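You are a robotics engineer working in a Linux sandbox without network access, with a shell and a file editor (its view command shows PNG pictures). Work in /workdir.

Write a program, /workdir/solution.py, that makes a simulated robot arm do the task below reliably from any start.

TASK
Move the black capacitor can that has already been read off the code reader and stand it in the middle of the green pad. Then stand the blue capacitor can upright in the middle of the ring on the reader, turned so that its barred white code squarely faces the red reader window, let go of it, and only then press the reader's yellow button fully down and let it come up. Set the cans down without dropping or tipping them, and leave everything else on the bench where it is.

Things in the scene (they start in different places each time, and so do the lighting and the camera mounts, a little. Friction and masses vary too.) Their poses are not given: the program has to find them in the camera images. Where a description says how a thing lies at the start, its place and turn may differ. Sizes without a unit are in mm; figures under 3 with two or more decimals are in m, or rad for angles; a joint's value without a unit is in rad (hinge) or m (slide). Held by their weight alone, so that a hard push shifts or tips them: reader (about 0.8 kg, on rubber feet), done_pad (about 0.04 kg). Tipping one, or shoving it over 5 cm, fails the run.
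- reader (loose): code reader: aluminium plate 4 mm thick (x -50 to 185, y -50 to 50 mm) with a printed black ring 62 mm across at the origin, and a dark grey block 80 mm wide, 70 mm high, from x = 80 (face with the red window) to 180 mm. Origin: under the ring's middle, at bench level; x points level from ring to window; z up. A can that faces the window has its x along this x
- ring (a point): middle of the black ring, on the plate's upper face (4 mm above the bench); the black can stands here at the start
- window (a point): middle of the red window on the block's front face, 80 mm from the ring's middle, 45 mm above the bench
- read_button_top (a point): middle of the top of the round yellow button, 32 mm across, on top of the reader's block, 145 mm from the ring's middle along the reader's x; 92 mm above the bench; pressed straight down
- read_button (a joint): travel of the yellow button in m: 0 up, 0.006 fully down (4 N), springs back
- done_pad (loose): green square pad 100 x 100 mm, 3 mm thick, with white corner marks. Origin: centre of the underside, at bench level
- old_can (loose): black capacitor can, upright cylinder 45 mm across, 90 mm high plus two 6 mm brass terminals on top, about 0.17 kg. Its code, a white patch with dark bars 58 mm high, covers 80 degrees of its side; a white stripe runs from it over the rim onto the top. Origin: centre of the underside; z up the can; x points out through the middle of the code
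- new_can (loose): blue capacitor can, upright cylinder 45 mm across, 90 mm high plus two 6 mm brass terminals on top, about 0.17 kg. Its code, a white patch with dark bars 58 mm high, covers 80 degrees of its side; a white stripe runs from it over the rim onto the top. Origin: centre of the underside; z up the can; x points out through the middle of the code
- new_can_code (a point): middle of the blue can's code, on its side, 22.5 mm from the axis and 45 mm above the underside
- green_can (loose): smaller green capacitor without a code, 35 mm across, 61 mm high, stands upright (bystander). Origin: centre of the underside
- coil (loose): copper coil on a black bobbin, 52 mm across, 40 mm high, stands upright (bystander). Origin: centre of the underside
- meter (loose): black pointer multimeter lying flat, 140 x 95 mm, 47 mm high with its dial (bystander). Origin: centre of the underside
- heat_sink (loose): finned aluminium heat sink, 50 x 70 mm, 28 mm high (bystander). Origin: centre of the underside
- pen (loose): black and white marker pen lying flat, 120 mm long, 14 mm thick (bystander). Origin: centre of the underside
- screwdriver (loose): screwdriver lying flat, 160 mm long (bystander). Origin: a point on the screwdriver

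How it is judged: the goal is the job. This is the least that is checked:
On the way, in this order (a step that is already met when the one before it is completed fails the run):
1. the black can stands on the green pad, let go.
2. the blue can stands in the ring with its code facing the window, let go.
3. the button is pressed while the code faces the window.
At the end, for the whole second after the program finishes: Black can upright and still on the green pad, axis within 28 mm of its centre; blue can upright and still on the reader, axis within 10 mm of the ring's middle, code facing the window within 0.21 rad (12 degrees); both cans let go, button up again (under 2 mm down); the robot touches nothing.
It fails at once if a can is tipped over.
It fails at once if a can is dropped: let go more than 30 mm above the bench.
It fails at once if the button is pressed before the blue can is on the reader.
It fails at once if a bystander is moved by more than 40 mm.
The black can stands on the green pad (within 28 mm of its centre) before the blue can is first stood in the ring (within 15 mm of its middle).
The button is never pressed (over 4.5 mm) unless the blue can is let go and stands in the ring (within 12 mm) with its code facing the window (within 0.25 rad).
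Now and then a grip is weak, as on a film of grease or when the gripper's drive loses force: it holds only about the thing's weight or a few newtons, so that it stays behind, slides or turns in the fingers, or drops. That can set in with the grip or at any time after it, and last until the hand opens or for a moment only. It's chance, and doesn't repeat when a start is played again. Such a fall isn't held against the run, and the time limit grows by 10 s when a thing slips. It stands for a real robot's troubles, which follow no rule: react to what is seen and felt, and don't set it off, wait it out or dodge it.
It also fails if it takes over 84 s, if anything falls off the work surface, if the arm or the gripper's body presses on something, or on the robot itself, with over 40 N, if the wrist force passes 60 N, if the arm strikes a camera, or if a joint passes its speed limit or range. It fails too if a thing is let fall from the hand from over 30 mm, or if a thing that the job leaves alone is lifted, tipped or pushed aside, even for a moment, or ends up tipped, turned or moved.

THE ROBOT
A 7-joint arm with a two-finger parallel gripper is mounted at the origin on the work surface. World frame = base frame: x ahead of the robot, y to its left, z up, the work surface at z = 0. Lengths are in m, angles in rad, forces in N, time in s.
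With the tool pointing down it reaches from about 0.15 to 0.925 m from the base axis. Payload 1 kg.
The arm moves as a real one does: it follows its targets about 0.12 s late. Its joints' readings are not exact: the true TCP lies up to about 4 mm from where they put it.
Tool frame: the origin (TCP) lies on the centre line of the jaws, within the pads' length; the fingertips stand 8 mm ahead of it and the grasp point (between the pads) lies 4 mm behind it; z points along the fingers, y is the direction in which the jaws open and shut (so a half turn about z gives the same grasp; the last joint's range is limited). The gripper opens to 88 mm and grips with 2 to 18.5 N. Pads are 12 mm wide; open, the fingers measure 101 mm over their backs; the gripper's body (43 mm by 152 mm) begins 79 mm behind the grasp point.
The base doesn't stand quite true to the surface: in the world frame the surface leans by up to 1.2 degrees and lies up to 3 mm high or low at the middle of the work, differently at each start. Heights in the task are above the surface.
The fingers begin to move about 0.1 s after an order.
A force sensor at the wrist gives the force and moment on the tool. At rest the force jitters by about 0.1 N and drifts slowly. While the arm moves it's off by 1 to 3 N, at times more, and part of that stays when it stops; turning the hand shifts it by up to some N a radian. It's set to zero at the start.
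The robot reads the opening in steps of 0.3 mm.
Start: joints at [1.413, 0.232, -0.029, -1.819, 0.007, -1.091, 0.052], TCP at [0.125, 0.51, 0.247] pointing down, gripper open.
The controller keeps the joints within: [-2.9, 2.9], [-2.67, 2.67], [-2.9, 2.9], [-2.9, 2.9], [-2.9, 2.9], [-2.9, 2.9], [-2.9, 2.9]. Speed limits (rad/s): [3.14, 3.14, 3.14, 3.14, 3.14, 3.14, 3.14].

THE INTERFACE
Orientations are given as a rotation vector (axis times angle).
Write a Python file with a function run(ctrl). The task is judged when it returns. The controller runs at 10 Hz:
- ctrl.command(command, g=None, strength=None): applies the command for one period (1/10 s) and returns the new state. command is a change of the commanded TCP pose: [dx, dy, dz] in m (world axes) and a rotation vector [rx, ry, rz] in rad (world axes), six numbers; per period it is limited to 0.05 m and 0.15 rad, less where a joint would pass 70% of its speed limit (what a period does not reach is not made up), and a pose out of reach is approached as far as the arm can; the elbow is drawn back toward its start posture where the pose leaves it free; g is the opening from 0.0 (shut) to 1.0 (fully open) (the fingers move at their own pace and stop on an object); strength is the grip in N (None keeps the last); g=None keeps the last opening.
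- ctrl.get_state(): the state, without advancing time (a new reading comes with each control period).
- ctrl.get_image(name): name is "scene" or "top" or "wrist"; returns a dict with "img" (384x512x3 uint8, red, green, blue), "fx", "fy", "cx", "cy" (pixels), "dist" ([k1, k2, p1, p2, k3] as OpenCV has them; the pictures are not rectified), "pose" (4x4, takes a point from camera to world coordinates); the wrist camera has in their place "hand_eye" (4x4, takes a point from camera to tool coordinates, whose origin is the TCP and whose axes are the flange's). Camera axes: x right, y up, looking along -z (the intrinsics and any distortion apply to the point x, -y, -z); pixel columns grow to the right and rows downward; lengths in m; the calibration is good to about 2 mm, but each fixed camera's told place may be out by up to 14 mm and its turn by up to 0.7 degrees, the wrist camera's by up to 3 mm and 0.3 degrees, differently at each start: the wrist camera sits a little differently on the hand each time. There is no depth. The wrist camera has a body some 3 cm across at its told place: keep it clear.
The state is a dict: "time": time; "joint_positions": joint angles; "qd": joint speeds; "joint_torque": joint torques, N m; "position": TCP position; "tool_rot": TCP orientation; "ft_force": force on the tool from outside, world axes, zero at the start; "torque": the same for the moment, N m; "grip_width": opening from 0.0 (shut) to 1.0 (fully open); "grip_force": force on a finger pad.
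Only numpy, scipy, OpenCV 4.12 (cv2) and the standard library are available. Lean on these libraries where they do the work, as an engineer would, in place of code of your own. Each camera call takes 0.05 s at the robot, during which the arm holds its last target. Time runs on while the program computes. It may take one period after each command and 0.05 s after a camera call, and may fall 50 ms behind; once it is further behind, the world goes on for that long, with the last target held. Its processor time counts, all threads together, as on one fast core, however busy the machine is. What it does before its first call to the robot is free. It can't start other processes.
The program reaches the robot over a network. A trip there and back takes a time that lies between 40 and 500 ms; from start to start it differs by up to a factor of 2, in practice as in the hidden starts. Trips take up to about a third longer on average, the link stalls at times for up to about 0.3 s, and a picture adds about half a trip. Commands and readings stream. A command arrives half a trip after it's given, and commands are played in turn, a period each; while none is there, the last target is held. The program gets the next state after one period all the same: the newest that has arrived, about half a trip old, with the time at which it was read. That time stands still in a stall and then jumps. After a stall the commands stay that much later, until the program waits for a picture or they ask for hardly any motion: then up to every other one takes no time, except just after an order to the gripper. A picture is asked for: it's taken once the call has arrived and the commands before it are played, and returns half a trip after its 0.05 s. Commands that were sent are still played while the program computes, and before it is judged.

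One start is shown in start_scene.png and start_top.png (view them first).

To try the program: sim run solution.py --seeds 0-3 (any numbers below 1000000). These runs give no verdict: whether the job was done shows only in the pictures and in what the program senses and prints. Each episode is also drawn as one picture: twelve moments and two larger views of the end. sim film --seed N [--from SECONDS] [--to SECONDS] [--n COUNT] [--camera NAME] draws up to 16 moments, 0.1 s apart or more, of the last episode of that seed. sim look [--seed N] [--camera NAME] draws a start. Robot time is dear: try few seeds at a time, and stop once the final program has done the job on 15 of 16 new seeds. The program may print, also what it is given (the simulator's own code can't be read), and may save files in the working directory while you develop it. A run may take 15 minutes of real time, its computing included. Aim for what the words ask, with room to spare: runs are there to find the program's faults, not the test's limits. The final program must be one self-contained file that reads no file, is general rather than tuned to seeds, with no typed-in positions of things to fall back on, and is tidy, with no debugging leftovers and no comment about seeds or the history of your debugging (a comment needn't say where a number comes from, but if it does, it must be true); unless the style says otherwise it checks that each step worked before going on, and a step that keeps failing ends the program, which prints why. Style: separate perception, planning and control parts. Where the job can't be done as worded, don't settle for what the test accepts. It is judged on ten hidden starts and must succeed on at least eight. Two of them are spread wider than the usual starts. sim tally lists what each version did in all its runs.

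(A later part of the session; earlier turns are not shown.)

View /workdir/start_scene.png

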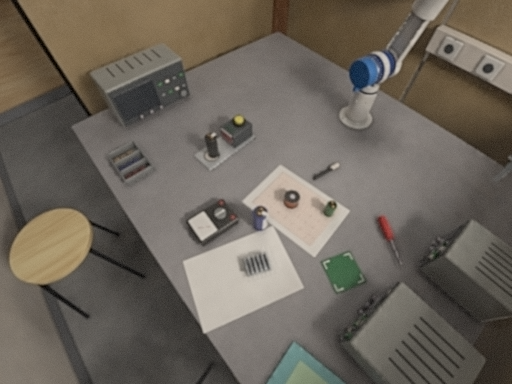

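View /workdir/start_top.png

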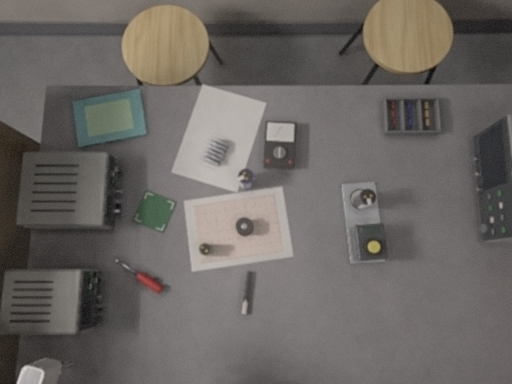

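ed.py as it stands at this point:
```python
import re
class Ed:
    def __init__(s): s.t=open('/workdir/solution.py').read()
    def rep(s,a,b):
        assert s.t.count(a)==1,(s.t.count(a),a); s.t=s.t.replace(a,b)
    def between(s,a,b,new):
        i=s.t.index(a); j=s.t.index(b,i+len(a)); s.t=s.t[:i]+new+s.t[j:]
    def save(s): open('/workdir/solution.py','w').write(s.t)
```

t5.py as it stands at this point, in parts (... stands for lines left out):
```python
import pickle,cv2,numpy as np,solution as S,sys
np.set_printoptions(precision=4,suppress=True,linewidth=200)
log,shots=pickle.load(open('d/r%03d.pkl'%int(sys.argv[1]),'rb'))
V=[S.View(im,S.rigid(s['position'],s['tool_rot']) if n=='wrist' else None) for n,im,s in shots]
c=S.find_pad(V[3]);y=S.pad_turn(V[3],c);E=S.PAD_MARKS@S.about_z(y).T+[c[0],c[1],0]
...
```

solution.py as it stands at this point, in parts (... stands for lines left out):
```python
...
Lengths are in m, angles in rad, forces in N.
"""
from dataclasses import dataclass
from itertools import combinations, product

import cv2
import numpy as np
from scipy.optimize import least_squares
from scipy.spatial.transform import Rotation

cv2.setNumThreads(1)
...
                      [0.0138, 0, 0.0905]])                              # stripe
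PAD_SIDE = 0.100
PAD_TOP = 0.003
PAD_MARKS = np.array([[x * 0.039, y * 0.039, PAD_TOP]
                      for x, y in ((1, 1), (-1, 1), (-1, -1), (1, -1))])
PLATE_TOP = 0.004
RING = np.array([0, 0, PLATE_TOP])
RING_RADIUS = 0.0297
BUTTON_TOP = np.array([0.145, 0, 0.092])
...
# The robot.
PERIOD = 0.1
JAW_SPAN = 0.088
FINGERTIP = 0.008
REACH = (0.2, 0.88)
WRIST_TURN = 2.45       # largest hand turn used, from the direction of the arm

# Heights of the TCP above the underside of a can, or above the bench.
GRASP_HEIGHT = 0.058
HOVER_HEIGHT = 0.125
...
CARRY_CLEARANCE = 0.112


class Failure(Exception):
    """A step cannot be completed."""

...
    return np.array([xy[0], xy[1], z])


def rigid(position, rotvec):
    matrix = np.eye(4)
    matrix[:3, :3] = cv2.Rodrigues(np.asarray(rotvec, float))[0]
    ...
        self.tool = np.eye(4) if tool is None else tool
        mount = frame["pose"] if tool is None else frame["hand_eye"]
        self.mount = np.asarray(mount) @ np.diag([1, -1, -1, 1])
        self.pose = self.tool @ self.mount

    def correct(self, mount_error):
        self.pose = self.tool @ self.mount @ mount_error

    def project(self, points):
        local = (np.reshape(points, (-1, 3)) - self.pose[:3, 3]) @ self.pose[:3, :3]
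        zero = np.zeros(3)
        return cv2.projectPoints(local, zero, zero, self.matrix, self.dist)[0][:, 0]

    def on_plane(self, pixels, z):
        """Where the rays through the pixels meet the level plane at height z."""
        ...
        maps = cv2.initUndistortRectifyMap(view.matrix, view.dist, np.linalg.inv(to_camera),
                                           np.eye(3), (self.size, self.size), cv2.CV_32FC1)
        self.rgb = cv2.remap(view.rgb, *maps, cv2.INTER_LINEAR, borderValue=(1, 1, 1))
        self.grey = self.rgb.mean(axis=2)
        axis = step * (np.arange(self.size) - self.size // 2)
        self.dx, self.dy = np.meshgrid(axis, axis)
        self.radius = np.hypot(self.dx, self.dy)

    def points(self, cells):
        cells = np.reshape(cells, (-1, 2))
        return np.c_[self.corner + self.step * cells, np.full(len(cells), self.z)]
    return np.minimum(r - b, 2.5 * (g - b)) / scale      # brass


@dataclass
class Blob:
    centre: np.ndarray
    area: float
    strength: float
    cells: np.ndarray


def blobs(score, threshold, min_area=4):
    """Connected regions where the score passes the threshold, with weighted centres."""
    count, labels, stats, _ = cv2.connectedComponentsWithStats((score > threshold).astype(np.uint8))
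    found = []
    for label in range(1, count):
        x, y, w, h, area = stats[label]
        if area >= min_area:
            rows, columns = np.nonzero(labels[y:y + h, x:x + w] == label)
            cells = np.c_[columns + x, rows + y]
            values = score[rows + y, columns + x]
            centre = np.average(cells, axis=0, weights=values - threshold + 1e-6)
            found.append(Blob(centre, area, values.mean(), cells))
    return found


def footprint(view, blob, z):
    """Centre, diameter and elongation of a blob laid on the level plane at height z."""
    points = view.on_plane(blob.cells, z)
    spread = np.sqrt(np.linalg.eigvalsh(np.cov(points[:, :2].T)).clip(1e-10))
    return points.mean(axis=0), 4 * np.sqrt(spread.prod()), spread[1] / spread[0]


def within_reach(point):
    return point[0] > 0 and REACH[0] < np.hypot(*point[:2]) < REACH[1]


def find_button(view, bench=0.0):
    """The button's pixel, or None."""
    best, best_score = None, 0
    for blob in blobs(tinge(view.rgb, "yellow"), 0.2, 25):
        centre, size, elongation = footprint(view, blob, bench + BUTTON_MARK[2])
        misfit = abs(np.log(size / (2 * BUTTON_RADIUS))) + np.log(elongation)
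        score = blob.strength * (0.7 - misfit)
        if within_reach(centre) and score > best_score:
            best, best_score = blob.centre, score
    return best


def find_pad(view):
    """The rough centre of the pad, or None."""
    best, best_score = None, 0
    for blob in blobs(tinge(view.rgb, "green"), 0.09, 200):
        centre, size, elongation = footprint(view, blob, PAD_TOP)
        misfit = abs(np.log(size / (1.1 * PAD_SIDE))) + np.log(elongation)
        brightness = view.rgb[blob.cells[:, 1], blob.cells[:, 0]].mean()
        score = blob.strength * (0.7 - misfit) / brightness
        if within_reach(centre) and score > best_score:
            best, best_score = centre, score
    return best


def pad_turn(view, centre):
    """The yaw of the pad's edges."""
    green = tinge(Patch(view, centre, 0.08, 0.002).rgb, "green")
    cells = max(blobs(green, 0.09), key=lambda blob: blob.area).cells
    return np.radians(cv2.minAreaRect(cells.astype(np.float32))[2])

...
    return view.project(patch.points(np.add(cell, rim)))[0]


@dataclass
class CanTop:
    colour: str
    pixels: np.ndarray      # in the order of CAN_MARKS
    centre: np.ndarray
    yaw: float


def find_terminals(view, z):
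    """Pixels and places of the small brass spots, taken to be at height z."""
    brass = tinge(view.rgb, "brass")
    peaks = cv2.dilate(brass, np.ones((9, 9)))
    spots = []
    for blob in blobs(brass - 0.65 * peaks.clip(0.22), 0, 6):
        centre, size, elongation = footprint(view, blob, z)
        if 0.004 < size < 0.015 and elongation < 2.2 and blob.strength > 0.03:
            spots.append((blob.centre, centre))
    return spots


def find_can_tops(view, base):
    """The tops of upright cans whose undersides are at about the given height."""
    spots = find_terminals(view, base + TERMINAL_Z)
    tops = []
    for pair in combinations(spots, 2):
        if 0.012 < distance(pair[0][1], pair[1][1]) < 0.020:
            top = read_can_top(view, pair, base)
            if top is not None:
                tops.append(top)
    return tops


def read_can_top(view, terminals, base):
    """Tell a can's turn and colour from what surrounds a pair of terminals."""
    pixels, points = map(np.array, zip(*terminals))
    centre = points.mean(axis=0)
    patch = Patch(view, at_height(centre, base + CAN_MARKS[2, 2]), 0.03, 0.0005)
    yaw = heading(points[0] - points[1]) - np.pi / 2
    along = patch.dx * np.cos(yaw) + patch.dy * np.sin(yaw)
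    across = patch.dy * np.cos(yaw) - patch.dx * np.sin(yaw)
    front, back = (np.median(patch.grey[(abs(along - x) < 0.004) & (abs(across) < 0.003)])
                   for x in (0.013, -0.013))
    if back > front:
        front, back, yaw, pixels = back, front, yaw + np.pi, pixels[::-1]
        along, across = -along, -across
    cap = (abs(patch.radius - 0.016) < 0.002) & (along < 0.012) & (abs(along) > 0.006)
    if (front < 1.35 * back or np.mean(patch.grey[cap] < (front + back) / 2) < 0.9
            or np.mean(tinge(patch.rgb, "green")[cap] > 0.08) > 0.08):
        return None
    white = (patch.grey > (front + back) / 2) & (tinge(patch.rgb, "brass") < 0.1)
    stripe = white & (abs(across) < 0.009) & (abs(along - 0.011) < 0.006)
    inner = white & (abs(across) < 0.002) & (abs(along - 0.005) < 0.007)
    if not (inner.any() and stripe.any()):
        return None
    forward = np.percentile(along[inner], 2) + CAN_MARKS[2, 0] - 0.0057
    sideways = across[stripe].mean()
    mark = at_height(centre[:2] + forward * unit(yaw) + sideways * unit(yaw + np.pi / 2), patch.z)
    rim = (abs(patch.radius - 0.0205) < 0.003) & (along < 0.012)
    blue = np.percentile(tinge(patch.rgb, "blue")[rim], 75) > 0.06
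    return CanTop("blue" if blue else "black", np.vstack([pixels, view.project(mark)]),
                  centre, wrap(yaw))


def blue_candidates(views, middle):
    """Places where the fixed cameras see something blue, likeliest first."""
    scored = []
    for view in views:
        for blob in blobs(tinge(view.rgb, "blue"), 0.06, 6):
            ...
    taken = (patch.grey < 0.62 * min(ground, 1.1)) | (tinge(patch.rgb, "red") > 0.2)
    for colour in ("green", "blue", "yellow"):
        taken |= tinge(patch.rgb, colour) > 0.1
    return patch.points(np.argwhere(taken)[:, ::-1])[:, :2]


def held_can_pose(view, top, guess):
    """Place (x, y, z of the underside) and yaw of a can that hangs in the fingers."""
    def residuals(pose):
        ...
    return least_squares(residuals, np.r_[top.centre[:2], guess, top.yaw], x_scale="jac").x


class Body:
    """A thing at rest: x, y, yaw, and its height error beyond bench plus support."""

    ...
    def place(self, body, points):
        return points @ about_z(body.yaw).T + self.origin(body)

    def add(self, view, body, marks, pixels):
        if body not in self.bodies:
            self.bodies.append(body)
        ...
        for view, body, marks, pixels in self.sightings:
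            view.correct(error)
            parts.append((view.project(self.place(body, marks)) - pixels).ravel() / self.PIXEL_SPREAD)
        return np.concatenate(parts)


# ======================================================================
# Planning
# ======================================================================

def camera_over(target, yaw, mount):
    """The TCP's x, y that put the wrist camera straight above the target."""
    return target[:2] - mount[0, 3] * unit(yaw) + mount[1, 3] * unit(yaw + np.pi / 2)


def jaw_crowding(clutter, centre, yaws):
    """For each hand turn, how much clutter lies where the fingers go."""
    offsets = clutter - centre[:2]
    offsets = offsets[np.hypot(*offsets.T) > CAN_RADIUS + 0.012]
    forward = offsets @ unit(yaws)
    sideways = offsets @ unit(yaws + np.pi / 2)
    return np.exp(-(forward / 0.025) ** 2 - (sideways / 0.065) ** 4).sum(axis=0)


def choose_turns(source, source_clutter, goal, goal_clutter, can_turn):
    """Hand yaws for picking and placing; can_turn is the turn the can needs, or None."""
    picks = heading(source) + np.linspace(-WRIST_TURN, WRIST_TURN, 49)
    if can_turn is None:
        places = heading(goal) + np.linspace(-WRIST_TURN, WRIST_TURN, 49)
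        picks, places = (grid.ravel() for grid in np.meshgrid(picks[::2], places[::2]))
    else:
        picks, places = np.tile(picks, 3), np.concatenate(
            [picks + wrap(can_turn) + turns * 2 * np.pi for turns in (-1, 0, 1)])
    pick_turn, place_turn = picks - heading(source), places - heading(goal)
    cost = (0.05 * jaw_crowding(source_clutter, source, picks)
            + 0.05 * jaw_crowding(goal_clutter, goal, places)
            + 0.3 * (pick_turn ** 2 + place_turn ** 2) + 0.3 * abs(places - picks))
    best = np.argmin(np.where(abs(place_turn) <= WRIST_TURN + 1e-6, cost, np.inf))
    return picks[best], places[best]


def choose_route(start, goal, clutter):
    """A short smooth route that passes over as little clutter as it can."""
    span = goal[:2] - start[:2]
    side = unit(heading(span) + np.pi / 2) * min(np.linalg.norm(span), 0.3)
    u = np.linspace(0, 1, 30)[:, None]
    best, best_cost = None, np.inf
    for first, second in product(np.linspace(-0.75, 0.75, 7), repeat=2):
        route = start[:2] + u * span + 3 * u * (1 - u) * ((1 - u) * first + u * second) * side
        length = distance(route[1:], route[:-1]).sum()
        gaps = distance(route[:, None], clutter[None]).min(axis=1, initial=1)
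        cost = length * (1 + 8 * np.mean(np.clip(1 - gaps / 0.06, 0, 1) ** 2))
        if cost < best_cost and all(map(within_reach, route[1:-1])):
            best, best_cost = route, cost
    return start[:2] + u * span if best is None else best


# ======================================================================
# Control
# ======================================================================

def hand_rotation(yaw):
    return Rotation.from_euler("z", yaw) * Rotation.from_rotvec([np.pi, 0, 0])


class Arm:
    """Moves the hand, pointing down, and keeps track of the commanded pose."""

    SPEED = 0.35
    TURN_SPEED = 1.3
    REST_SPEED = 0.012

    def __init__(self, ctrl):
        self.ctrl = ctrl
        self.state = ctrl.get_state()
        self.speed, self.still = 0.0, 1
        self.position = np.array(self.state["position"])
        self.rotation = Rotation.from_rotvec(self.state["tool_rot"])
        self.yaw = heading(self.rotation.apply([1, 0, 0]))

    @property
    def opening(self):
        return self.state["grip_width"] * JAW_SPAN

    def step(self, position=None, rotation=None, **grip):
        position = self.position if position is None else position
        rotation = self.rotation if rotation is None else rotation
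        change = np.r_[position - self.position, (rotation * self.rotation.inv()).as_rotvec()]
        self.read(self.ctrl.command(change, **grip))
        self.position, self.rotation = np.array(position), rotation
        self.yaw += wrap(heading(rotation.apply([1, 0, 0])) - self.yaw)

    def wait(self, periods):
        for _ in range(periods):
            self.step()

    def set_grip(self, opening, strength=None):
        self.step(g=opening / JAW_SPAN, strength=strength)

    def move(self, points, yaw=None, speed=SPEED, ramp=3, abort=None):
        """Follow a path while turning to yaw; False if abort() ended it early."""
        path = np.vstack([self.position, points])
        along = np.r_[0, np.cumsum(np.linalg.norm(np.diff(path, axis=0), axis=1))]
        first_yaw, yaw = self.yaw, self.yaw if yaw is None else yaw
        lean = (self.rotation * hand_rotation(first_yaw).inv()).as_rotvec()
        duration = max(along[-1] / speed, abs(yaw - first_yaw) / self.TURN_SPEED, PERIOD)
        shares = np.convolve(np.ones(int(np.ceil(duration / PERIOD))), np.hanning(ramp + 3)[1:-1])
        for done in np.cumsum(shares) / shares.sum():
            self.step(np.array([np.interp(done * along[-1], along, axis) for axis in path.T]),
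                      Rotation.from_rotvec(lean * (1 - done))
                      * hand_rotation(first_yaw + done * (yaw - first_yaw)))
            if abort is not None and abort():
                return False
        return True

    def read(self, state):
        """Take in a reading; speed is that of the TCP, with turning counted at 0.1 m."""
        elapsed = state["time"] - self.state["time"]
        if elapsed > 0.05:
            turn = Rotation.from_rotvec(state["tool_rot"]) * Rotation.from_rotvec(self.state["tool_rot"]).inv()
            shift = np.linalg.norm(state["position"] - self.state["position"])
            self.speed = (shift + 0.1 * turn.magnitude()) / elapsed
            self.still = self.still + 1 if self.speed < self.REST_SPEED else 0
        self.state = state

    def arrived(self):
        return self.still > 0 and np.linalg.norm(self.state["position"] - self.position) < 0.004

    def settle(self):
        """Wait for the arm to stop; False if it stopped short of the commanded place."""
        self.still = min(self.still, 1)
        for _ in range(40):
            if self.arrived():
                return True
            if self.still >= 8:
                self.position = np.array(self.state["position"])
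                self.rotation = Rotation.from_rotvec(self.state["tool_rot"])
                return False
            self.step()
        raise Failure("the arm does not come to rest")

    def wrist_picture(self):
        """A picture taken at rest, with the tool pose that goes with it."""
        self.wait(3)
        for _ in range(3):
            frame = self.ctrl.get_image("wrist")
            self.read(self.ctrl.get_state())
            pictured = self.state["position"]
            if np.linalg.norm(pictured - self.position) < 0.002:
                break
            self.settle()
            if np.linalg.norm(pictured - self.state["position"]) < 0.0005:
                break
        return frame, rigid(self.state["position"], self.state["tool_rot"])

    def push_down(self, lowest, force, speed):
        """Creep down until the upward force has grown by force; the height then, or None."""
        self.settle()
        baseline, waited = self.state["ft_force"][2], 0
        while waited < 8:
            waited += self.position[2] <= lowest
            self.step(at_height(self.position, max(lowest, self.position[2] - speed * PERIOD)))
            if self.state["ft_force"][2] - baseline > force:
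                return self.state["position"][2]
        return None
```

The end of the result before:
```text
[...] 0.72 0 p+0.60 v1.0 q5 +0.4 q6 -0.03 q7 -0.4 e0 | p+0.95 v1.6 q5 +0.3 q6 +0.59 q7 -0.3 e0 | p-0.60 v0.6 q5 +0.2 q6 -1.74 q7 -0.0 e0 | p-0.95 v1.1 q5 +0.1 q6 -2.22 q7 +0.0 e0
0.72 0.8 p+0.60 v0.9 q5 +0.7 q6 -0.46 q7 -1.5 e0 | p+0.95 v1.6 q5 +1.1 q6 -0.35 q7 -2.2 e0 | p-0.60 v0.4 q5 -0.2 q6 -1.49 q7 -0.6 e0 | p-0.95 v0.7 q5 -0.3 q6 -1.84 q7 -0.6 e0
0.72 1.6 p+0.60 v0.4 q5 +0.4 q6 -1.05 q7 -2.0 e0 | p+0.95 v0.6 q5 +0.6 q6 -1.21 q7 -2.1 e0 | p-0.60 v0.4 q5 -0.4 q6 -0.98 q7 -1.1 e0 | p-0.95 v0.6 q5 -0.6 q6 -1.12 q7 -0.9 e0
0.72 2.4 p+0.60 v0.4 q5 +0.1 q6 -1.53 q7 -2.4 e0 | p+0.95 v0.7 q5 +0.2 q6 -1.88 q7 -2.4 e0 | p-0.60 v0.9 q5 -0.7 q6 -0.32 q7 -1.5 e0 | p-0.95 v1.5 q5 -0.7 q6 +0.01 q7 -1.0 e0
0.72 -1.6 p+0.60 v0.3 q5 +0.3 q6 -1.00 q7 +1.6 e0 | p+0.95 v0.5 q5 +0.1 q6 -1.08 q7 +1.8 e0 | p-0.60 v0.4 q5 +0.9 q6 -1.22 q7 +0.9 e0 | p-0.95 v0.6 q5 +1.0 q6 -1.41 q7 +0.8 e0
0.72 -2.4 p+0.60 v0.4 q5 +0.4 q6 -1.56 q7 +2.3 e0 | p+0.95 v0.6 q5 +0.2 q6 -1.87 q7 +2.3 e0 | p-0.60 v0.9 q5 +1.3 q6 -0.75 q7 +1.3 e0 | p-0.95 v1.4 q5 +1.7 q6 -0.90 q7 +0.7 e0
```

```bash
cd /workdir; cp solution.py v1.py; python3 - <<'E'
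from ed import Ed
e=Ed()
e.rep("from scipy.spatial.transform","from scipy.spatial import cKDTree\nfrom scipy.spatial.transform")
e.rep("x * 0.039, y * 0.039","x * 0.0386, y * 0.0386")
e.rep("RING = np.array","PLATE_X, PLATE_HALF_WIDTH = (-0.050, 0.185), 0.050\nBLOCK_X = (0.080, 0.180)\nRING = np.array")
e.rep("FINGERTIP = 0.008\n","FINGERTIP = 0.008       # ahead of the TCP\nGRASP_POINT = 0.004     # behind the TCP\n")
e.between("# Heights of the TCP","class Failure",'''# Heights of the TCP above the surface that a can stands on.
GRASP_HEIGHT = 0.058
STAGING_HEIGHT = 0.112      # fingertips just above a standing can
HOVER_HEIGHT = 0.125
CARRY_HEIGHT = 0.170        # the carried can just above a standing one
INSPECT_HEIGHT = 0.175
SURVEY_HEIGHT = 0.30

# The grasp on a can that has fallen over.
FALLEN_GRASP = 0.060        # from the can's underside
FALLEN_PITCH = 0.5


''')
e.rep('''def rigid(''','''def rectangle(x_range, half_width, step=0.01):
    """Points that cover a rectangle at z = 0."""
    x, y = np.meshgrid(np.arange(x_range[0], x_range[1] + 1e-6, step),
                       np.arange(-half_width, half_width + 1e-6, step))
    return np.c_[x.ravel(), y.ravel(), np.zeros(x.size)]


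def rigid(''')
e.rep('''        self.pose = self.tool @ self.mount

''','''        self.pose = self.tool @ self.mount
        self.clear_rows = len(rgb) if tool is None else self.fingertip_row()

    def fingertip_row(self):
        tip = (self.tool @ [0.006, 0, FINGERTIP, 1])[:3]
        return self.project(tip)[0, 1]

''')
e.rep('''        self.grey = self.rgb.mean(axis=2)
''','''        self.grey = self.rgb.mean(axis=2)
        self.clear = maps[1] < view.clear_rows
''')
e.rep('''    def points(self, cells):''','''    def axes(self, yaw):
        """Each cell's offset from the centre, along and across a direction."""
        c, s = unit(yaw)
        return self.dx * c + self.dy * s, self.dy * c - self.dx * s

    def points(self, cells):''')
e.rep('''    along = patch.dx * np.cos(yaw) + patch.dy * np.sin(yaw)
    across = patch.dy * np.cos(yaw) - patch.dx * np.sin(yaw)
''','''    along, across = patch.axes(yaw)
''')
e.rep('''    peaks = cv2.dilate(brass''','''    grey = view.rgb.mean(axis=2)
    glint = grey > 1.25 * cv2.blur(grey, (15, 15))
    brass = np.where(glint, cv2.morphologyEx(brass, cv2.MORPH_CLOSE, np.ones((7, 7))), brass)
    peaks = cv2.dilate(brass''')
e.between("def blue_candidates","    scored = []",'''@dataclass
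class FallenCan:
    centre: np.ndarray
    yaw: float              # of its axis
    score: float


def match_lying_shape(patch, colour, yaws, allowed):
    """The best fit in the patch of the outline of a lying can."""
    if colour == "blue":
        paint = np.clip(tinge(patch.rgb, "blue") / 0.15, 0, 1)
    else:
        paint = np.clip((0.85 - patch.grey) / 0.35, 0, 1)
        for other in ("blue", "green", "red"):
            paint *= tinge(patch.rgb, other) < 0.1
    paint_or_code = np.maximum(paint, np.clip((patch.grey - 1) / 0.2, 0, 1))
    reach = round(0.07 / patch.step)
    middle = slice(patch.size // 2 - reach, patch.size // 2 + reach + 1)
    best = FallenCan(None, 0, -np.inf)
    for yaw in yaws:
        along, across = (abs(axis[middle, middle]) for axis in patch.axes(yaw))
        beyond = np.maximum(along - CAN_HEIGHT / 2, across - CAN_RADIUS)
        body = np.clip(0.5 - beyond / patch.step, 0, 1)
        ends = body * (along > 0.03)
        around = (1 - body) * (beyond < 0.014)
        score = (cv2.filter2D(paint, -1, 0.7 * ends / ends.sum() - around / around.sum())
                 + cv2.filter2D(paint_or_code, -1, 0.3 * body / body.sum()))
        _, peak, _, cell = cv2.minMaxLoc(score, allowed.astype(np.uint8))
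        if peak > best.score:
            best = FallenCan(patch.points(cell)[0], yaw, peak)
    return best


def find_fallen_can(view, colour, centre, half, elsewhere):
    """A can lying within half of the centre and away from the places elsewhere, or None."""
    patch = Patch(view, centre, half + 0.07, 0.003)
    allowed = patch.clear & (np.maximum(abs(patch.dx), abs(patch.dy)) < half)
    for place in elsewhere:
        offset = place[:2] - centre[:2]
        allowed &= np.hypot(patch.dx - offset[0], patch.dy - offset[1]) > 0.04
    rough = match_lying_shape(patch, colour, np.radians(np.arange(0, 180, 12)), allowed)
    if rough.score < 0.45:
        return None
    patch = Patch(view, rough.centre, 0.085, 0.001)
    return match_lying_shape(patch, colour, rough.yaw + np.radians(np.arange(-10, 11, 2)),
                             patch.radius < 0.012)


def find_terminal_end(view, fallen):
    """The direction from a lying can's middle to its terminals, or None if unclear."""
    patch = Patch(view, fallen.centre, 0.065, 0.001)
    along, across = patch.axes(fallen.yaw)
    brass = tinge(patch.rgb, "brass")
    ends = [np.sort(brass[(abs(along - x) < 0.009) & (abs(across) < 0.014)])[-12:].mean()
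            for x in (0.048, -0.048)]
    if max(ends) < 0.14 or max(ends) - min(ends) < 0.06:
        return None
    return wrap(fallen.yaw + np.pi * np.argmax(ends))


def blue_candidates(views, middle):
    """Places where the fixed cameras see something blue, likeliest first."""
''')
e.rep("np.argwhere(taken)","np.argwhere(taken & patch.clear)")
e.between("def held_can_pose","class Body",'''def find_held_can(view, yaw):
    """Underside and turn of the can in the fingers, from the TCP in the hand's level axes."""
    tcp = view.tool[:3, 3]
    for base in tcp[2] - GRASP_HEIGHT - np.array([0, 0.02, 0.04]):
        for top in find_can_tops(view, base):
            if distance(top.centre, tcp) > 0.02:
                continue

            def residuals(pose):
                marks = CAN_MARKS @ about_z(pose[3]).T + pose[:3]
                sideways = (pose[:3] - tcp) @ view.tool[:3, 1]
                return np.r_[(view.project(marks) - top.pixels).ravel() / 0.7, sideways / 0.001]

            pose = least_squares(residuals, np.r_[top.centre[:2], base, top.yaw], x_scale="jac").x
            return (pose[:3] - tcp) @ about_z(yaw), wrap(pose[3] - yaw)
    return None


''')
e.rep('''    def add(self, view, body''','''    def local(self, body, points):
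        """The x, y of bench points in a body's frame."""
        return (np.asarray(points)[..., :2] - body.xy) @ about_z(body.yaw)[:2, :2]

    def add(self, view, body''')
e.rep('''        return np.concatenate(parts)
''','''        return np.concatenate(parts)


class Scene:
    """What is known of the things on the bench, kept up to date from wrist pictures."""

    def __init__(self, top, side):
        self.top = top
        self.pad_guesses = [pad for pad in map(find_pad, (top, side)) if pad is not None]
        self.button_guesses = [view.on_plane(pixel, BUTTON_MARK[2])[0] for view in (top, side)
                               if (pixel := find_button(view)) is not None]
        if not self.pad_guesses:
            raise Failure("the fixed cameras show no green pad")
        if not self.button_guesses:
            raise Failure("the fixed cameras show no reader")
        self.map = BenchMap((self.pad_guesses[0] + self.button_guesses[0]) / 2)
        self.blue_guesses = blue_candidates((top, side), self.map.middle)
        self.pad = self.reader = self.pad_view = None
        self.cans = {}
        self.clutter = np.zeros((0, 2))

    def support(self, xy):
        """The thickness of what covers the bench at a place."""
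        if self.reader is not None:
            x, y = self.map.local(self.reader, xy)
            if PLATE_X[0] < x < PLATE_X[1] and abs(y) < PLATE_HALF_WIDTH:
                return PLATE_TOP
        if self.pad is not None and self.on_pad(xy):
            return PAD_TOP
        return 0.0

    def on_pad(self, points, margin=0.0):
        return abs(self.map.local(self.pad, points)).max(axis=-1) < PAD_SIDE / 2 + margin

    def surface(self, xy):
        return self.map.bench(xy) + self.support(xy)

    def other_cans(self, colour):
        return [can.xy for name, can in self.cans.items() if name != colour]

    def see_pad(self, view):
        """Enter the pad in the map; False if the view does not show it well."""
        centre = find_pad(view)
        if centre is None:
            return False
        self.pad, self.pad_view = Body(centre, pad_turn(view, centre)), view
        return self.refine_pad(view, 3)

    def refine_pad(self, view, needed=2):
        corners, pixels = find_pad_marks(view, self.map.place(self.pad, PAD_MARKS))
        if len(corners) < needed:
            return False
        self.map.add(view, self.pad, PAD_MARKS[corners], pixels)
        self.map.fit()
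        return True

    def see_blue_can(self, view):
        """Enter the blue can in the map; False if the view does not show it."""
        for top in find_can_tops(view, self.map.bench(self.map.middle)):
            if top.colour == "blue":
                self.note_can(view, "blue", top)
                return True
        return False

    def see_reader(self, view):
        """Enter the reader and the black can in the map; False unless the view shows both."""
        pixel = find_button(view)
        if pixel is None:
            return False
        button = view.on_plane(pixel, BUTTON_MARK[2])[0]
        for top in find_can_tops(view, PLATE_TOP):
            if (top.colour == "black" and abs(distance(top.centre, button) - BUTTON_TOP[0]) < 0.03
                    and distance(top.centre, self.cans["blue"].xy) > CAN_RADIUS):
                self.reader = Body(top.centre, heading(button - top.centre))
                self.map.add(view, self.reader, BUTTON_MARK, pixel)
                self.note_can(view, "black", top)
                return True
        return False

    def refine_ring(self, view):
        pixel = find_ring(view, self.map.place(self.reader, RING))
        if pixel is not None:
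            self.map.add(view, self.reader, RING, pixel)
            self.map.fit()

    def refine_button(self, view):
        mark = self.map.place(self.reader, BUTTON_MARK)
        pixel = find_button(view, self.map.bench(mark))
        if pixel is not None and distance(view.on_plane(pixel, mark[2])[0], mark) < 0.01:
            self.map.add(view, self.reader, BUTTON_MARK, pixel)
            self.map.fit()

    def refine_site(self, view, xy):
        """Take in the ring or the pad, if the place is on one of them."""
        if distance(xy, self.reader.xy) < 0.04:
            self.refine_ring(view)
        elif self.on_pad(xy):
            self.refine_pad(view)

    def ring_seen(self):
        return any(body is self.reader and np.allclose(marks, RING)
                   for _, body, marks, _ in self.map.sightings)

    def note_can(self, view, colour, top):
        can = self.cans.get(colour)
        if can is None or distance(can.xy, top.centre) > 0.015:
            can = self.cans[colour] = Body(top.centre, top.yaw, self.support(top.centre))
        self.map.add(view, can, CAN_MARKS, top.pixels)
        self.map.fit()

    def see_standing_can(self, view, colour, near):
        """Update the can from a view; False if the view does not show it standing."""
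        tops = [top for top in find_can_tops(view, self.surface(near))
                if all(distance(top.centre, xy) > 0.035 for xy in self.other_cans(colour))
                and (top.colour == colour or distance(top.centre, near) < 0.03)]
        if not tops:
            return False
        self.note_can(view, colour, min(tops, key=lambda top: distance(top.centre, near)))
        self.refine_site(view, self.cans[colour].xy)
        return True

    def see_fallen_can(self, view, colour, near, half):
        elsewhere = [view.on_plane(view.project(at_height(xy, CAN_HEIGHT / 2)), CAN_RADIUS)[0]
                     for xy in self.other_cans(colour)]
        elsewhere.append(self.map.place(self.reader, np.array([np.mean(BLOCK_X), 0, 0])))
        centre = at_height(near, self.map.bench(near) + CAN_RADIUS)
        return find_fallen_can(view, colour, centre, half, elsewhere)

    def map_clutter(self, wrist_views):
        """Note where bystanders are, from the top camera (aligned on the pad) and the wrist."""
        shift = self.pad.xy - self.pad_guesses[0][:2]
        found = [find_clutter(self.top, at_height(self.map.middle, 0.03), 0.5, 0.008) + shift]
        found += [find_clutter(view, at_height(view.pose[:2, 3], 0.03), 0.2, 0.008)
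                  for view in wrist_views]
        points = np.vstack(found)
        keep = ~self.on_pad(points, 0.015)
        for can in self.cans.values():
            keep &= distance(points, can.xy) > 0.05
        block = self.map.place(self.reader, rectangle(BLOCK_X, PLATE_HALF_WIDTH))
        self.clutter = np.vstack([points[keep], block[:, :2]])

    def can_outlines(self, colour):
        """Points that cover the standing cans other than the named one."""
        square = rectangle((-0.02, 0.02), 0.02, 0.004)[:, :2]
        return np.vstack([np.zeros((0, 2))] + [square + xy for xy in self.other_cans(colour)])

    def obstacles(self, colour):
        return np.vstack([self.clutter, self.can_outlines(colour)])

    def steps(self):
        """Points that cover the reader's plate and the pad, whose edges would rock a can."""
        plate = self.map.place(self.reader, rectangle(PLATE_X, PLATE_HALF_WIDTH))
        pad = self.map.place(self.pad, rectangle((-PAD_SIDE / 2, PAD_SIDE / 2), PAD_SIDE / 2))
        return np.vstack([plate, pad])[:, :2]

    def crowd(self, view, xy, colour):
        """What stands close around a place, from a view taken above it."""
        points = find_clutter(view, at_height(xy, self.map.bench(xy) + 0.05), 0.11, 0.004)
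        return np.vstack([points[~self.on_pad(points, 0.004)], self.can_outlines(colour)])
''')
e.between("def choose_route","# =====",'''def choose_route(start, goal, obstacles):
    """A short smooth route that keeps off the obstacles, so that a falling can hits nothing."""
    tree = cKDTree(obstacles)
    span = goal[:2] - start[:2]
    side = unit(heading(span) + np.pi / 2) * min(np.linalg.norm(span), 0.3)
    u = np.linspace(0, 1, 30)[:, None]
    straight = start[:2] + u * span
    best, best_cost = straight, np.inf
    for first, second in product(np.linspace(-0.75, 0.75, 7), repeat=2):
        route = straight + 3 * u * (1 - u) * ((1 - u) * first + u * second) * side
        nearness = np.clip(1 - tree.query(route)[0] / 0.07, 0, 1)
        cost = distance(route[1:], route[:-1]).sum() * (1 + 8 * np.mean(nearness ** 2))
        if cost < best_cost and all(map(within_reach, route[1:-1])):
            best, best_cost = route, cost
    return best


def choose_fallen_grasp(centre, top_direction):
    """Yaw and pitch of a hand that leans over the top end of a lying can.

    A quarter turn of pitch, through the vertical, then stands the can on its base.
    """
    turn = wrap(top_direction - heading(centre))
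    if abs(turn) < 1.7:
        return heading(centre) + turn, -FALLEN_PITCH
    return heading(centre) + wrap(turn + np.pi), FALLEN_PITCH


def choose_standing_spot(near, pitch, obstacles, steps):
    """A free spot, and a hand yaw with free room behind it, for standing a can with a pitched hand."""
    turns = (-1.5, -1.9, -2.3) if pitch > 0 else (-1.2, -0.6, 0, 0.6, 1.2)     # clear of wrist limits
    spots = near[:2] + rectangle((-0.24, 0.24), 0.24, 0.02)[:, :2]
    spots = spots[(abs(np.hypot(*spots.T) - 0.55) < 0.17) & (spots[:, 0] > 0)]
    if not len(spots):
        raise Failure("there is no room within reach to stand the can")
    tall, any_kind = cKDTree(obstacles), cKDTree(np.vstack([obstacles, steps]))
    ground = distance(spots, near) + 4 * np.clip(1 - any_kind.query(spots)[0] / 0.06, 0, 1)
    options = []
    for turn in turns:
        yaws = heading(spots.T) + turn
        back = -np.sign(pitch) * unit(yaws).T
        gap = np.min([tall.query(spots + behind * back)[0] for behind in (0.05, 0.1, 0.15, 0.2)], axis=0)
        cost = ground + 2 * np.clip(1 - gap / 0.1, 0, 1)
        best = cost.argmin()
        options.append((cost[best], spots[best], yaws[best]))
    return min(options, key=lambda option: option[0])[1:]


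''')
e.t=e.t[:e.t.index("def hand_rotation")]+'''def hand_rotation(yaw, pitch=0.0):
    """The tool pointing down with its x along yaw, then pitched about the jaws' axis."""
    return Rotation.from_euler("ZXY", [yaw, np.pi, pitch])


def pose_gap(position, rotation, state):
    """How far a reading is from a pose, with turning counted at a radius of 0.1 m."""
    turn = Rotation.from_rotvec(state["tool_rot"]) * rotation.inv()
    return np.linalg.norm(state["position"] - position) + 0.1 * turn.magnitude()


class Arm:
    """Streams motions to the robot and keeps track of the commanded pose."""

    SPEED = 0.35
    TURN_SPEED = 1.2
    PITCH_SPEED = 0.7
    REST_SPEED = 0.012
    ARRIVAL_GAP = 0.0028

    def __init__(self, ctrl):
        self.ctrl = ctrl
        self.state = ctrl.get_state()
        self.still = 1      # readings in a row that show no motion
        self.adopt_reading()
        self.yaw, self.pitch = heading(self.rotation.apply([1, 0, 0])), 0.0

    def adopt_reading(self):
        self.position = np.array(self.state["position"])
        self.rotation = Rotation.from_rotvec(self.state["tool_rot"])

    def read(self, state):
        elapsed = state["time"] - self.state["time"]
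        if elapsed > PERIOD / 2:
            moved = pose_gap(state["position"], Rotation.from_rotvec(state["tool_rot"]), self.state)
            self.still = self.still + 1 if moved < self.REST_SPEED * elapsed else 0
        self.state = state

    @property
    def opening(self):
        return self.state["grip_width"] * JAW_SPAN

    @property
    def lag(self):
        return pose_gap(self.position, self.rotation, self.state)

    def step(self, position=None, rotation=None, **grip):
        position = self.position if position is None else position
        rotation = self.rotation if rotation is None else rotation
        change = np.r_[position - self.position, (rotation * self.rotation.inv()).as_rotvec()]
        self.read(self.ctrl.command(change, **grip))
        self.position, self.rotation = np.array(position), rotation

    def wait_for(self, condition, periods):
        """Hold still until the condition is met; False if the periods run out first."""
        for _ in range(periods):
            if condition():
                return True
            self.step()
        return condition()

    def set_grip(self, opening, strength=None):
        self.step(g=opening / JAW_SPAN, strength=strength)

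    def move(self, points, yaw=None, pitch=None, speed=SPEED, ramp=3, abort=None):
        """Follow a path while turning to yaw and pitch; False if abort() ended it early."""
        path = np.vstack([self.position, points])
        along = np.r_[0, np.cumsum(np.linalg.norm(np.diff(path, axis=0), axis=1))]
        first = np.array([self.yaw, self.pitch])
        turn = np.array([self.yaw if yaw is None else yaw, self.pitch if pitch is None else pitch]) - first
        skew = (self.rotation * hand_rotation(*first).inv()).as_rotvec()
        turning = abs(turn[0]) / self.TURN_SPEED + (abs(turn[1]) + np.linalg.norm(skew)) / self.PITCH_SPEED
        periods = int(np.ceil(max(along[-1] / speed, turning, PERIOD) / PERIOD))
        shares = np.convolve(np.ones(periods), np.hanning(ramp + 3)[1:-1])
        for done in np.cumsum(shares) / shares.sum():
            self.yaw, self.pitch = first + done * turn
            self.step(np.array([np.interp(done * along[-1], along, axis) for axis in path.T]),
                      Rotation.from_rotvec(skew * (1 - done)) * hand_rotation(self.yaw, self.pitch))
            if abort is not None and abort():
                return False
        return True

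    def move_to_height(self, z, **options):
        return self.move([at_height(self.position, z)], **options)

    def settle(self):
        """Wait for the arm to stop; False if it stopped short of the commanded pose."""
        self.still = min(self.still, 1)
        if not self.wait_for(lambda: self.still >= (1 if self.lag < self.ARRIVAL_GAP else 8), 50):
            raise Failure("the arm does not come to rest")
        if self.lag < self.ARRIVAL_GAP:
            return True
        self.adopt_reading()
        return False

    def reach(self, point, yaw, pitch, **options):
        """Move, and make up whatever the controller's joint speed limit cut short."""
        for _ in range(3):
            self.move([point], yaw, pitch, **options)
            if self.settle():
                return
        raise Failure("the arm cannot reach the pose")

    def wrist_picture(self):
        """A picture taken at rest, with the tool pose that goes with it."""
        for _ in range(3):
            self.step()
        for _ in range(3):
            frame = self.ctrl.get_image("wrist")
            self.read(self.ctrl.get_state())
            if self.lag < 0.002:
                break
            pictured = self.state
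            self.settle()
            if pose_gap(pictured["position"], Rotation.from_rotvec(pictured["tool_rot"]), self.state) < 0.0006:
                break
        return frame, rigid(self.state["position"], self.state["tool_rot"])

    def descend(self, point, speed):
        """Move down to a point; False if something pushed back on the way."""
        baseline = self.state["ft_force"][2]
        return self.move([point], speed=speed, abort=lambda: self.state["ft_force"][2] - baseline > 9)

    def push_down(self, lowest, force, speed):
        """Creep down until the upward force has grown by force; the height then, or None."""
        self.settle()
        baseline = self.state["ft_force"][2]

        def felt():
            return self.state["ft_force"][2] - baseline > force

        while self.position[2] > lowest and not felt():
            self.step(at_height(self.position, max(lowest, self.position[2] - speed * PERIOD)))
        return self.state["position"][2] if self.wait_for(felt, 6) else None


# ======================================================================
# The job
# ======================================================================

class Job:
    ATTEMPTS = 4
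    GRIP = 18.5
    SET_DOWN_GRIP = 10.0        # lets the can slide before the force grows large
    OPENING = 0.072
    CARRY_SPEED = 0.22
    SLIDE_LIMIT = 0.012

    def __init__(self, ctrl):
        self.ctrl = ctrl
        self.arm = Arm(ctrl)
        self.scene = self.map = self.mount = None

    def report(self, text):
        print(f"{self.arm.state['time']:5.1f} s  {text}")

    def do(self):
        self.survey()
        self.bring("black", self.scene.pad, tolerance=0.012)
        if not self.scene.ring_seen():
            self.survey_ring()
        self.bring("blue", self.scene.reader, tolerance=0.006, turn_tolerance=0.1)
        self.press_button()

    # ---- looking

    def look(self):
        view = View(*self.arm.wrist_picture())
        view.correct(self.map.mount_error())
        return view

    def travel(self, xy, height, yaw):
        """Go to a height above a place with the empty hand, keeping above the cans."""
        here = self.arm.position
        goal = at_height(xy, self.scene.surface(xy) + height)
        rise = [here + [0, 0, 0.02]] if distance(here, goal) > 0.1 else []
        self.arm.move(rise + [goal], yaw, 0.0)

    def look_from_above(self, target, height, turn=0.0, beyond=0.0):
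        """A picture from straight above the target, or from a little beyond it."""
        yaw = heading(target) + turn
        self.travel(camera_over(target[:2] + beyond * unit(yaw), yaw, self.mount), height, yaw)
        return self.look()

    def look_for(self, what, see, viewpoints):
        for viewpoint in viewpoints:
            view = self.look_from_above(*viewpoint)
            if see(view):
                return view
        raise Failure(f"the wrist camera does not find {what}")

    def survey(self):
        """Find the pad, the cans, the reader and the bystanders."""
        scene = self.scene = Scene(View(self.ctrl.get_image("top")), View(self.ctrl.get_image("scene")))
        self.map = scene.map
        self.mount = np.array(self.ctrl.get_image("wrist")["hand_eye"])
        self.arm.set_grip(self.OPENING)
        blue_places = scene.blue_guesses[:1] + [self.map.middle] + scene.blue_guesses[:3]
        views = [
            self.look_for("the green pad", scene.see_pad,
                          [(guess, INSPECT_HEIGHT + 0.04, turn, 0.03)
                           for guess, turn in zip(cycle(scene.pad_guesses), (0, -0.8, 0.8))]),
            self.look_for("the blue can", scene.see_blue_can,
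                          [(guess, SURVEY_HEIGHT, turn, beyond) for guess, (turn, beyond)
                           in zip(blue_places, cycle([(0, 0.03), (0, 0.15), (0.8, 0.1)]))]),
            self.look_for("the reader with the black can on it", scene.see_reader,
                          [(guess, SURVEY_HEIGHT, turn, 0.12)
                           for guess, turn in zip(cycle(scene.button_guesses), (0, 0.8, -0.8, 2.3))])]
        scene.map_clutter(views)

    def survey_ring(self):
        def see(view):
            self.scene.refine_ring(view)
            return self.scene.ring_seen()

        self.look_for("the ring", see, [(self.scene.reader.xy, INSPECT_HEIGHT, turn, 0.05) for turn in (0, 1)])

    def find_again(self, colour, near):
        """Find a can that was let go or lost near a place; stand it up if it has fallen over."""
        for _ in range(self.ATTEMPTS):
            if self.scene.see_standing_can(self.look(), colour, near):
                return
            fallen = self.search(colour, near)
            if fallen is None:
                return
            self.report(f"the {colour} can has fallen over")
            near = self.stand_up(colour, fallen)
        raise Failure(f"the {colour} can could not be stood up again")

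    def search(self, colour, near):
        """Look around a place; None if the can stands there, or else how it lies."""
        radial, sideways = unit(heading(near)), unit(heading(near) + np.pi / 2)
        for offset in (0 * radial, 0.18 * radial, -0.18 * radial, 0.25 * sideways, -0.25 * sideways):
            place = near[:2] + offset
            if not within_reach(place):
                continue
            view = self.look_from_above(place, SURVEY_HEIGHT, beyond=0.06)
            if self.scene.see_standing_can(view, colour, place):
                return None
            fallen = self.scene.see_fallen_can(view, colour, place, 0.24)
            for along in (0, 0, 0.06, -0.06, 0):
                if fallen is None or not within_reach(fallen.centre):
                    break
                before = fallen.centre
                view = self.look_from_above(before[:2] + along * unit(fallen.yaw), INSPECT_HEIGHT + 0.04)
                if self.scene.see_standing_can(view, colour, before):
                    return None
                fallen = self.scene.see_fallen_can(view, colour, before, 0.09)
                if fallen is not None and distance(fallen.centre, before) < 0.006:
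                    direction = find_terminal_end(view, fallen)
                    if direction is not None:
                        return FallenCan(fallen.centre, direction, fallen.score)
        raise Failure(f"the {colour} can is lost")

    # ---- the fingers

    def holding(self):
        return abs(self.arm.opening - 2 * CAN_RADIUS) < 0.004

    def slipped_out(self):
        return not self.holding()

    def firm(self):
        return self.holding() and self.arm.state["grip_force"] > 0.7 * self.GRIP

    def grip(self):
        self.arm.step()
        self.arm.set_grip(0, self.GRIP)
        if self.arm.wait_for(self.firm, 16):
            return True
        self.report("the grip is not firm")
        return False

    def release(self, height=HOVER_HEIGHT + PLATE_TOP):
        """Open the fingers and rise clear of the can."""
        arm = self.arm
        arm.set_grip(self.OPENING)
        if not arm.wait_for(lambda: arm.opening > self.OPENING - 0.012, 25):
            raise Failure("the gripper does not open")
        arm.move_to_height(max(self.map.bench(arm.position) + height, arm.position[2]), speed=0.2)

    # ---- moving a can

    def bring(self, colour, site, tolerance, turn_tolerance=None):
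        """Stand a can on a site, over again until a picture shows it there."""
        for _ in range(self.ATTEMPTS):
            left_at = self.transfer(colour, site, aligned=turn_tolerance is not None)
            self.find_again(colour, left_at)
            can = self.scene.cans[colour]
            error, turn = distance(can.xy, site.xy), wrap(can.yaw - site.yaw)
            self.report(f"the {colour} can stands {1000 * error:.1f} mm from its goal"
                        + (f", turned by {np.degrees(turn):.1f} deg" if turn_tolerance else ""))
            if error < tolerance and (turn_tolerance is None or abs(turn) < turn_tolerance):
                return
        raise Failure(f"the {colour} can could not be stood in its place")

    def transfer(self, colour, site, aligned):
        """One try at picking and placing; returns about where the can was left."""
        place_yaw = self.hover_over(colour, site, aligned)
        source = self.map.origin(self.scene.cans.pop(colour))
        if place_yaw is None:
            return source
        if not (self.arm.descend(source + [0, 0, GRASP_HEIGHT], speed=0.15) and self.grip()):
            self.release()
            return source
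        if not self.lift(source):
            self.report(f"the {colour} can slid in the fingers")
            self.set_down(source)
        elif self.carry(colour, site, place_yaw):
            self.set_down(site.xy, site.yaw if aligned else None)
        else:
            self.report(f"the {colour} can slipped on the way")
            self.set_down(self.arm.state["position"])
        self.release()
        return self.arm.position

    def hover_over(self, colour, site, aligned):
        """Measure the can from two sides, ending above it; the yaw for placing, or None if unseen."""
        scene = self.scene
        source = scene.cans[colour].xy
        turn = 1.0 if self.arm.yaw > heading(source) else -1.0
        view = self.look_from_above(source, INSPECT_HEIGHT, turn if colour == "black" else 0.0)
        seen = scene.see_standing_can(view, colour, source)
        can = scene.cans[colour]
        at_site = scene.crowd(scene.pad_view, site.xy, colour) if site is scene.pad else scene.obstacles(colour)
        pick_yaw, place_yaw = choose_turns(can.xy, scene.crowd(view, can.xy, colour), site.xy, at_site,
                                           site.yaw - can.yaw if aligned else None)
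        self.travel(can.xy, HOVER_HEIGHT, pick_yaw)
        seen |= scene.see_standing_can(self.look(), colour, can.xy)
        if not seen:
            return None
        offset = scene.cans[colour].xy - self.arm.position[:2]
        if np.linalg.norm(offset) > 0.005:
            self.arm.move([self.arm.position + at_height(offset, 0)])
        return place_yaw

    def lift(self, source):
        """Raise the gripped can; True if it came along and sits firmly where it was gripped."""
        arm = self.arm
        if not arm.move_to_height(source[2] + CARRY_HEIGHT, speed=0.15, abort=lambda: not self.firm()):
            return False
        view = self.look()
        self.scene.refine_site(view, source)
        held = find_held_can(view, arm.yaw)
        return self.firm() and (held is None or held[0][2] > -GRASP_HEIGHT - self.SLIDE_LIMIT)

    def carry(self, colour, site, yaw):
        route = choose_route(self.arm.position, site.xy, self.scene.obstacles(colour))
        path = [at_height(xy, self.map.bench(xy) + PLATE_TOP + CARRY_HEIGHT) for xy in route[1:]]
        return self.arm.move(path, yaw, speed=self.CARRY_SPEED, ramp=5, abort=self.slipped_out)

    def set_down(self, xy, can_yaw=None):
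        """Lower whatever the fingers hold until it stands at a place.

        The hand pauses just above the height of a standing can, so that it is never
        driven onto one that has dropped out.
        """
        arm, scene = self.arm, self.scene
        if self.slipped_out() and arm.wait_for(lambda: arm.opening < 0.004, 6):
            return
        arm.move_to_height(scene.surface(xy) + STAGING_HEIGHT, speed=0.15)
        view = self.look()
        if arm.opening < 0.004:
            self.report("the fingers are empty")
            return
        held = find_held_can(view, arm.yaw) if self.holding() else None
        if held is not None:
            offset, turn = held
            yaw = arm.yaw if can_yaw is None else arm.yaw + wrap(can_yaw - arm.yaw - turn)
            if abs(yaw - heading(xy)) > WRIST_TURN + 0.2:
                yaw = arm.yaw
            goal = at_height(xy, scene.surface(xy)) - about_z(yaw) @ offset
            arm.move([goal + [0, 0, 0.006]], yaw, speed=0.1)
        arm.set_grip(0, self.SET_DOWN_GRIP)
        touched = arm.push_down(scene.surface(xy) + GRASP_HEIGHT - 0.012, force=3.0,
                                speed=0.015 if held is None else 0.008)
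        if touched is not None:
            arm.step(at_height(arm.position, touched - 0.0005))

    def stand_up(self, colour, fallen):
        """Turn a lying can onto its base on a free spot; returns about where it was left."""
        arm, scene = self.arm, self.scene
        yaw, pitch = choose_fallen_grasp(fallen.centre, fallen.yaw)
        hold = fallen.centre[:2] + (FALLEN_GRASP - CAN_HEIGHT / 2) * unit(fallen.yaw)
        grasp = (at_height(hold, scene.surface(hold) + CAN_RADIUS + 0.002)
                 + hand_rotation(yaw, pitch).apply([0, 0, GRASP_POINT]))
        high = self.map.bench(hold) + CARRY_HEIGHT + 0.01
        arm.set_grip(self.OPENING - 0.006)
        arm.move([at_height(grasp, high)], yaw)
        arm.reach(at_height(grasp, high - 0.05), yaw, pitch)
        if (arm.descend(grasp, speed=0.08) and self.grip()
                and arm.move_to_height(high, speed=0.15, abort=self.slipped_out)):
            pitch -= np.sign(pitch) * np.pi / 2
            spot, yaw = choose_standing_spot(hold, pitch, scene.obstacles(colour), scene.steps())
            goal = (at_height(spot, self.map.bench(spot) + FALLEN_GRASP)
                    + hand_rotation(yaw, pitch).apply([0, 0, GRASP_POINT]))
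            arm.move([at_height(goal, high)], yaw, 0.0, speed=self.CARRY_SPEED)
            arm.reach(at_height(goal, high), yaw, pitch)
            if self.holding() and arm.descend(goal + [0, 0, 0.008], speed=0.12):
                arm.set_grip(0, self.SET_DOWN_GRIP)
                arm.push_down(goal[2] - 0.012, force=3.0, speed=0.01)
        self.release(INSPECT_HEIGHT - 0.015)
        arm.reach(arm.position, arm.yaw, 0.0)
        return arm.position

    # ---- the button

    def press_button(self):
        arm = self.arm

        def touching():
            return self.map.place(self.scene.reader, BUTTON_TOP) + [0, 0, FINGERTIP]

        arm.set_grip(0, self.GRIP)
        yaw = heading(touching()) + np.clip(arm.yaw - heading(touching()), -2, 2)
        arm.move([touching() + [0, 0, 0.045]], yaw)
        self.scene.refine_button(self.look())
        if not arm.wait_for(lambda: arm.opening < 0.004, 10):
            raise Failure("the fingers do not shut")
        for _ in range(2):
            top = touching()
            arm.move([top + [0, 0, 0.005]], speed=0.1)
            stop = arm.push_down(top[2] - BUTTON_TRAVEL - 0.009, force=7.5, speed=0.006)
            arm.move([top + [0, 0, 0.045]], speed=0.1)
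            arm.settle()
            if stop is not None and top[2] - stop > 0:
                self.report(f"the button met its stop {1000 * (top[2] - stop):.1f} mm down")
                return
            self.scene.refine_button(self.look())
        raise Failure("the button's end stop was not felt")


def run(ctrl):
    job = Job(ctrl)
    try:
        job.do()
    except Failure as failure:
        job.report(f"giving up: {failure}")
    else:
        job.report("done")
'''
e.rep("import combinations, product","import combinations, cycle, product")
e.save()
E
cat > t6.py <<'E'
import pickle,cv2,numpy as np,solution as S,sys,time
np.set_printoptions(precision=4,suppress=True,linewidth=200)
print(S.hand_rotation(0,.5).apply([0,0,1]),S.hand_rotation(1).apply([1,0,0]))
for r,idx,col in((5,(-3,-2,-1),'black'),(6,(-3,-2,-1),'black'),(1,(10,11),'blue'),(1,(10,11,4,12,14),'black'),(0,(4,6,13),'black')):
    log,shots=pickle.load(open('d/r%03d.pkl'%r,'rb'))
    for i in idx:
        n,im,s=shots[i];v=S.View(im,S.rigid(s['position'],s['tool_rot']));t=time.time()
        f=S.find_fallen_can(v,col,S.at_height(s['position'],.0225),.24,[])
        print(r,i,col,f,f and S.find_terminal_end(v,f),round(time.time()-t,2))
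E
python3 t6.py; python3 t5.py 1
```

```text
[ 0.4794 -0.     -0.8776] [0.5403 0.8415 0.    ]
5 -3 black FallenCan(centre=array([ 0.5264, -0.0984,  0.0225]), yaw=np.float64(1.5707963267948968), score=0.6982082724571228) 1.5707963267948966 0.14
5 -2 black FallenCan(centre=array([ 0.5261, -0.0992,  0.0225]), yaw=np.float64(1.5707963267948968), score=0.7237464189529419) 1.5707963267948966 0.13
5 -1 black FallenCan(centre=array([ 0.5267, -0.0991,  0.0225]), yaw=np.float64(1.5707963267948966), score=0.7459594011306763) 1.5707963267948966 0.12
6 -3 black FallenCan(centre=array([0.6577, 0.0074, 0.0225]), yaw=np.float64(1.8500490071139892), score=0.5566514730453491) None 0.14
6 -2 black FallenCan(centre=array([0.6096, 0.0114, 0.0225]), yaw=np.float64(1.4660765716752369), score=0.5934037566184998) 1.466076571675237 0.13
6 -1 black FallenCan(centre=array([0.4201, 0.1578, 0.0225]), yaw=np.float64(1.2217304763960306), score=0.4688469171524048) None 0.12
1 10 blue FallenCan(centre=array([0.6015, 0.1177, 0.0225]), yaw=np.float64(1.1519173063162573), score=0.8247458934783936) None 0.14
1 11 blue FallenCan(centre=array([0.6003, 0.1175, 0.0225]), yaw=np.float64(1.1519173063162573), score=0.8453996181488037) None 0.14
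1 10 black None None 0.05
1 11 black FallenCan(centre=array([0.3713, 0.1425, 0.0225]), yaw=np.float64(1.1519173063162575), score=0.5175091624259949) 1.1519173063162578 0.11
1 4 black None None 0.05
1 12 black FallenCan(centre=array([ 0.5503, -0.7012,  0.0225]), yaw=np.float64(0.0), score=0.5579494833946228) None 0.11
1 14 black FallenCan(centre=array([ 0.3807, -0.2028,  0.0225]), yaw=np.float64(0.2792526803190927), score=0.5552821159362793) None 0.12
0 4 black FallenCan(centre=array([0.3031, 0.541 , 0.0225]), yaw=np.float64(0.20943951023931956), score=0.4613804817199707) None 0.12
0 6 black None None 0.06
0 13 black None None 0.06
3 [] [] [0, 1, 2, 3]
4 [('black', array([ 0.4948, -0.2467,  0.099 ]), np.float64(1.43))] [] []
5 [('black', array([ 0.4909, -0.2421,  0.099 ]), np.float64(1.45))] [] []
6 [('black', array([ 0.4951, -0.2422,  0.099 ]), np.float64(1.45))] [] []
7 [] [('black', array([ 0.4943, -0.2439,  0.1773]), np.float64(1.43))] []
8 [] [('black', array([0.4942, 0.3131, 0.1785]), np.float64(1.64))] [0, 1, 3]
9 [('black', array([0.4913, 0.3123, 0.099 ]), np.float64(1.64))] [] [0, 1, 3]
10 [] [] [2]
11 [('black', array([0.4957, 0.3186, 0.099 ]), np.float64(1.82)), ('black', array([0.4963, 0.3149, 0.099 ]), np.float64(1.37))] [] [2, 3]
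12 [] [] []
13 [] [] []
14 [] [] []
15 [] [] [2]
```

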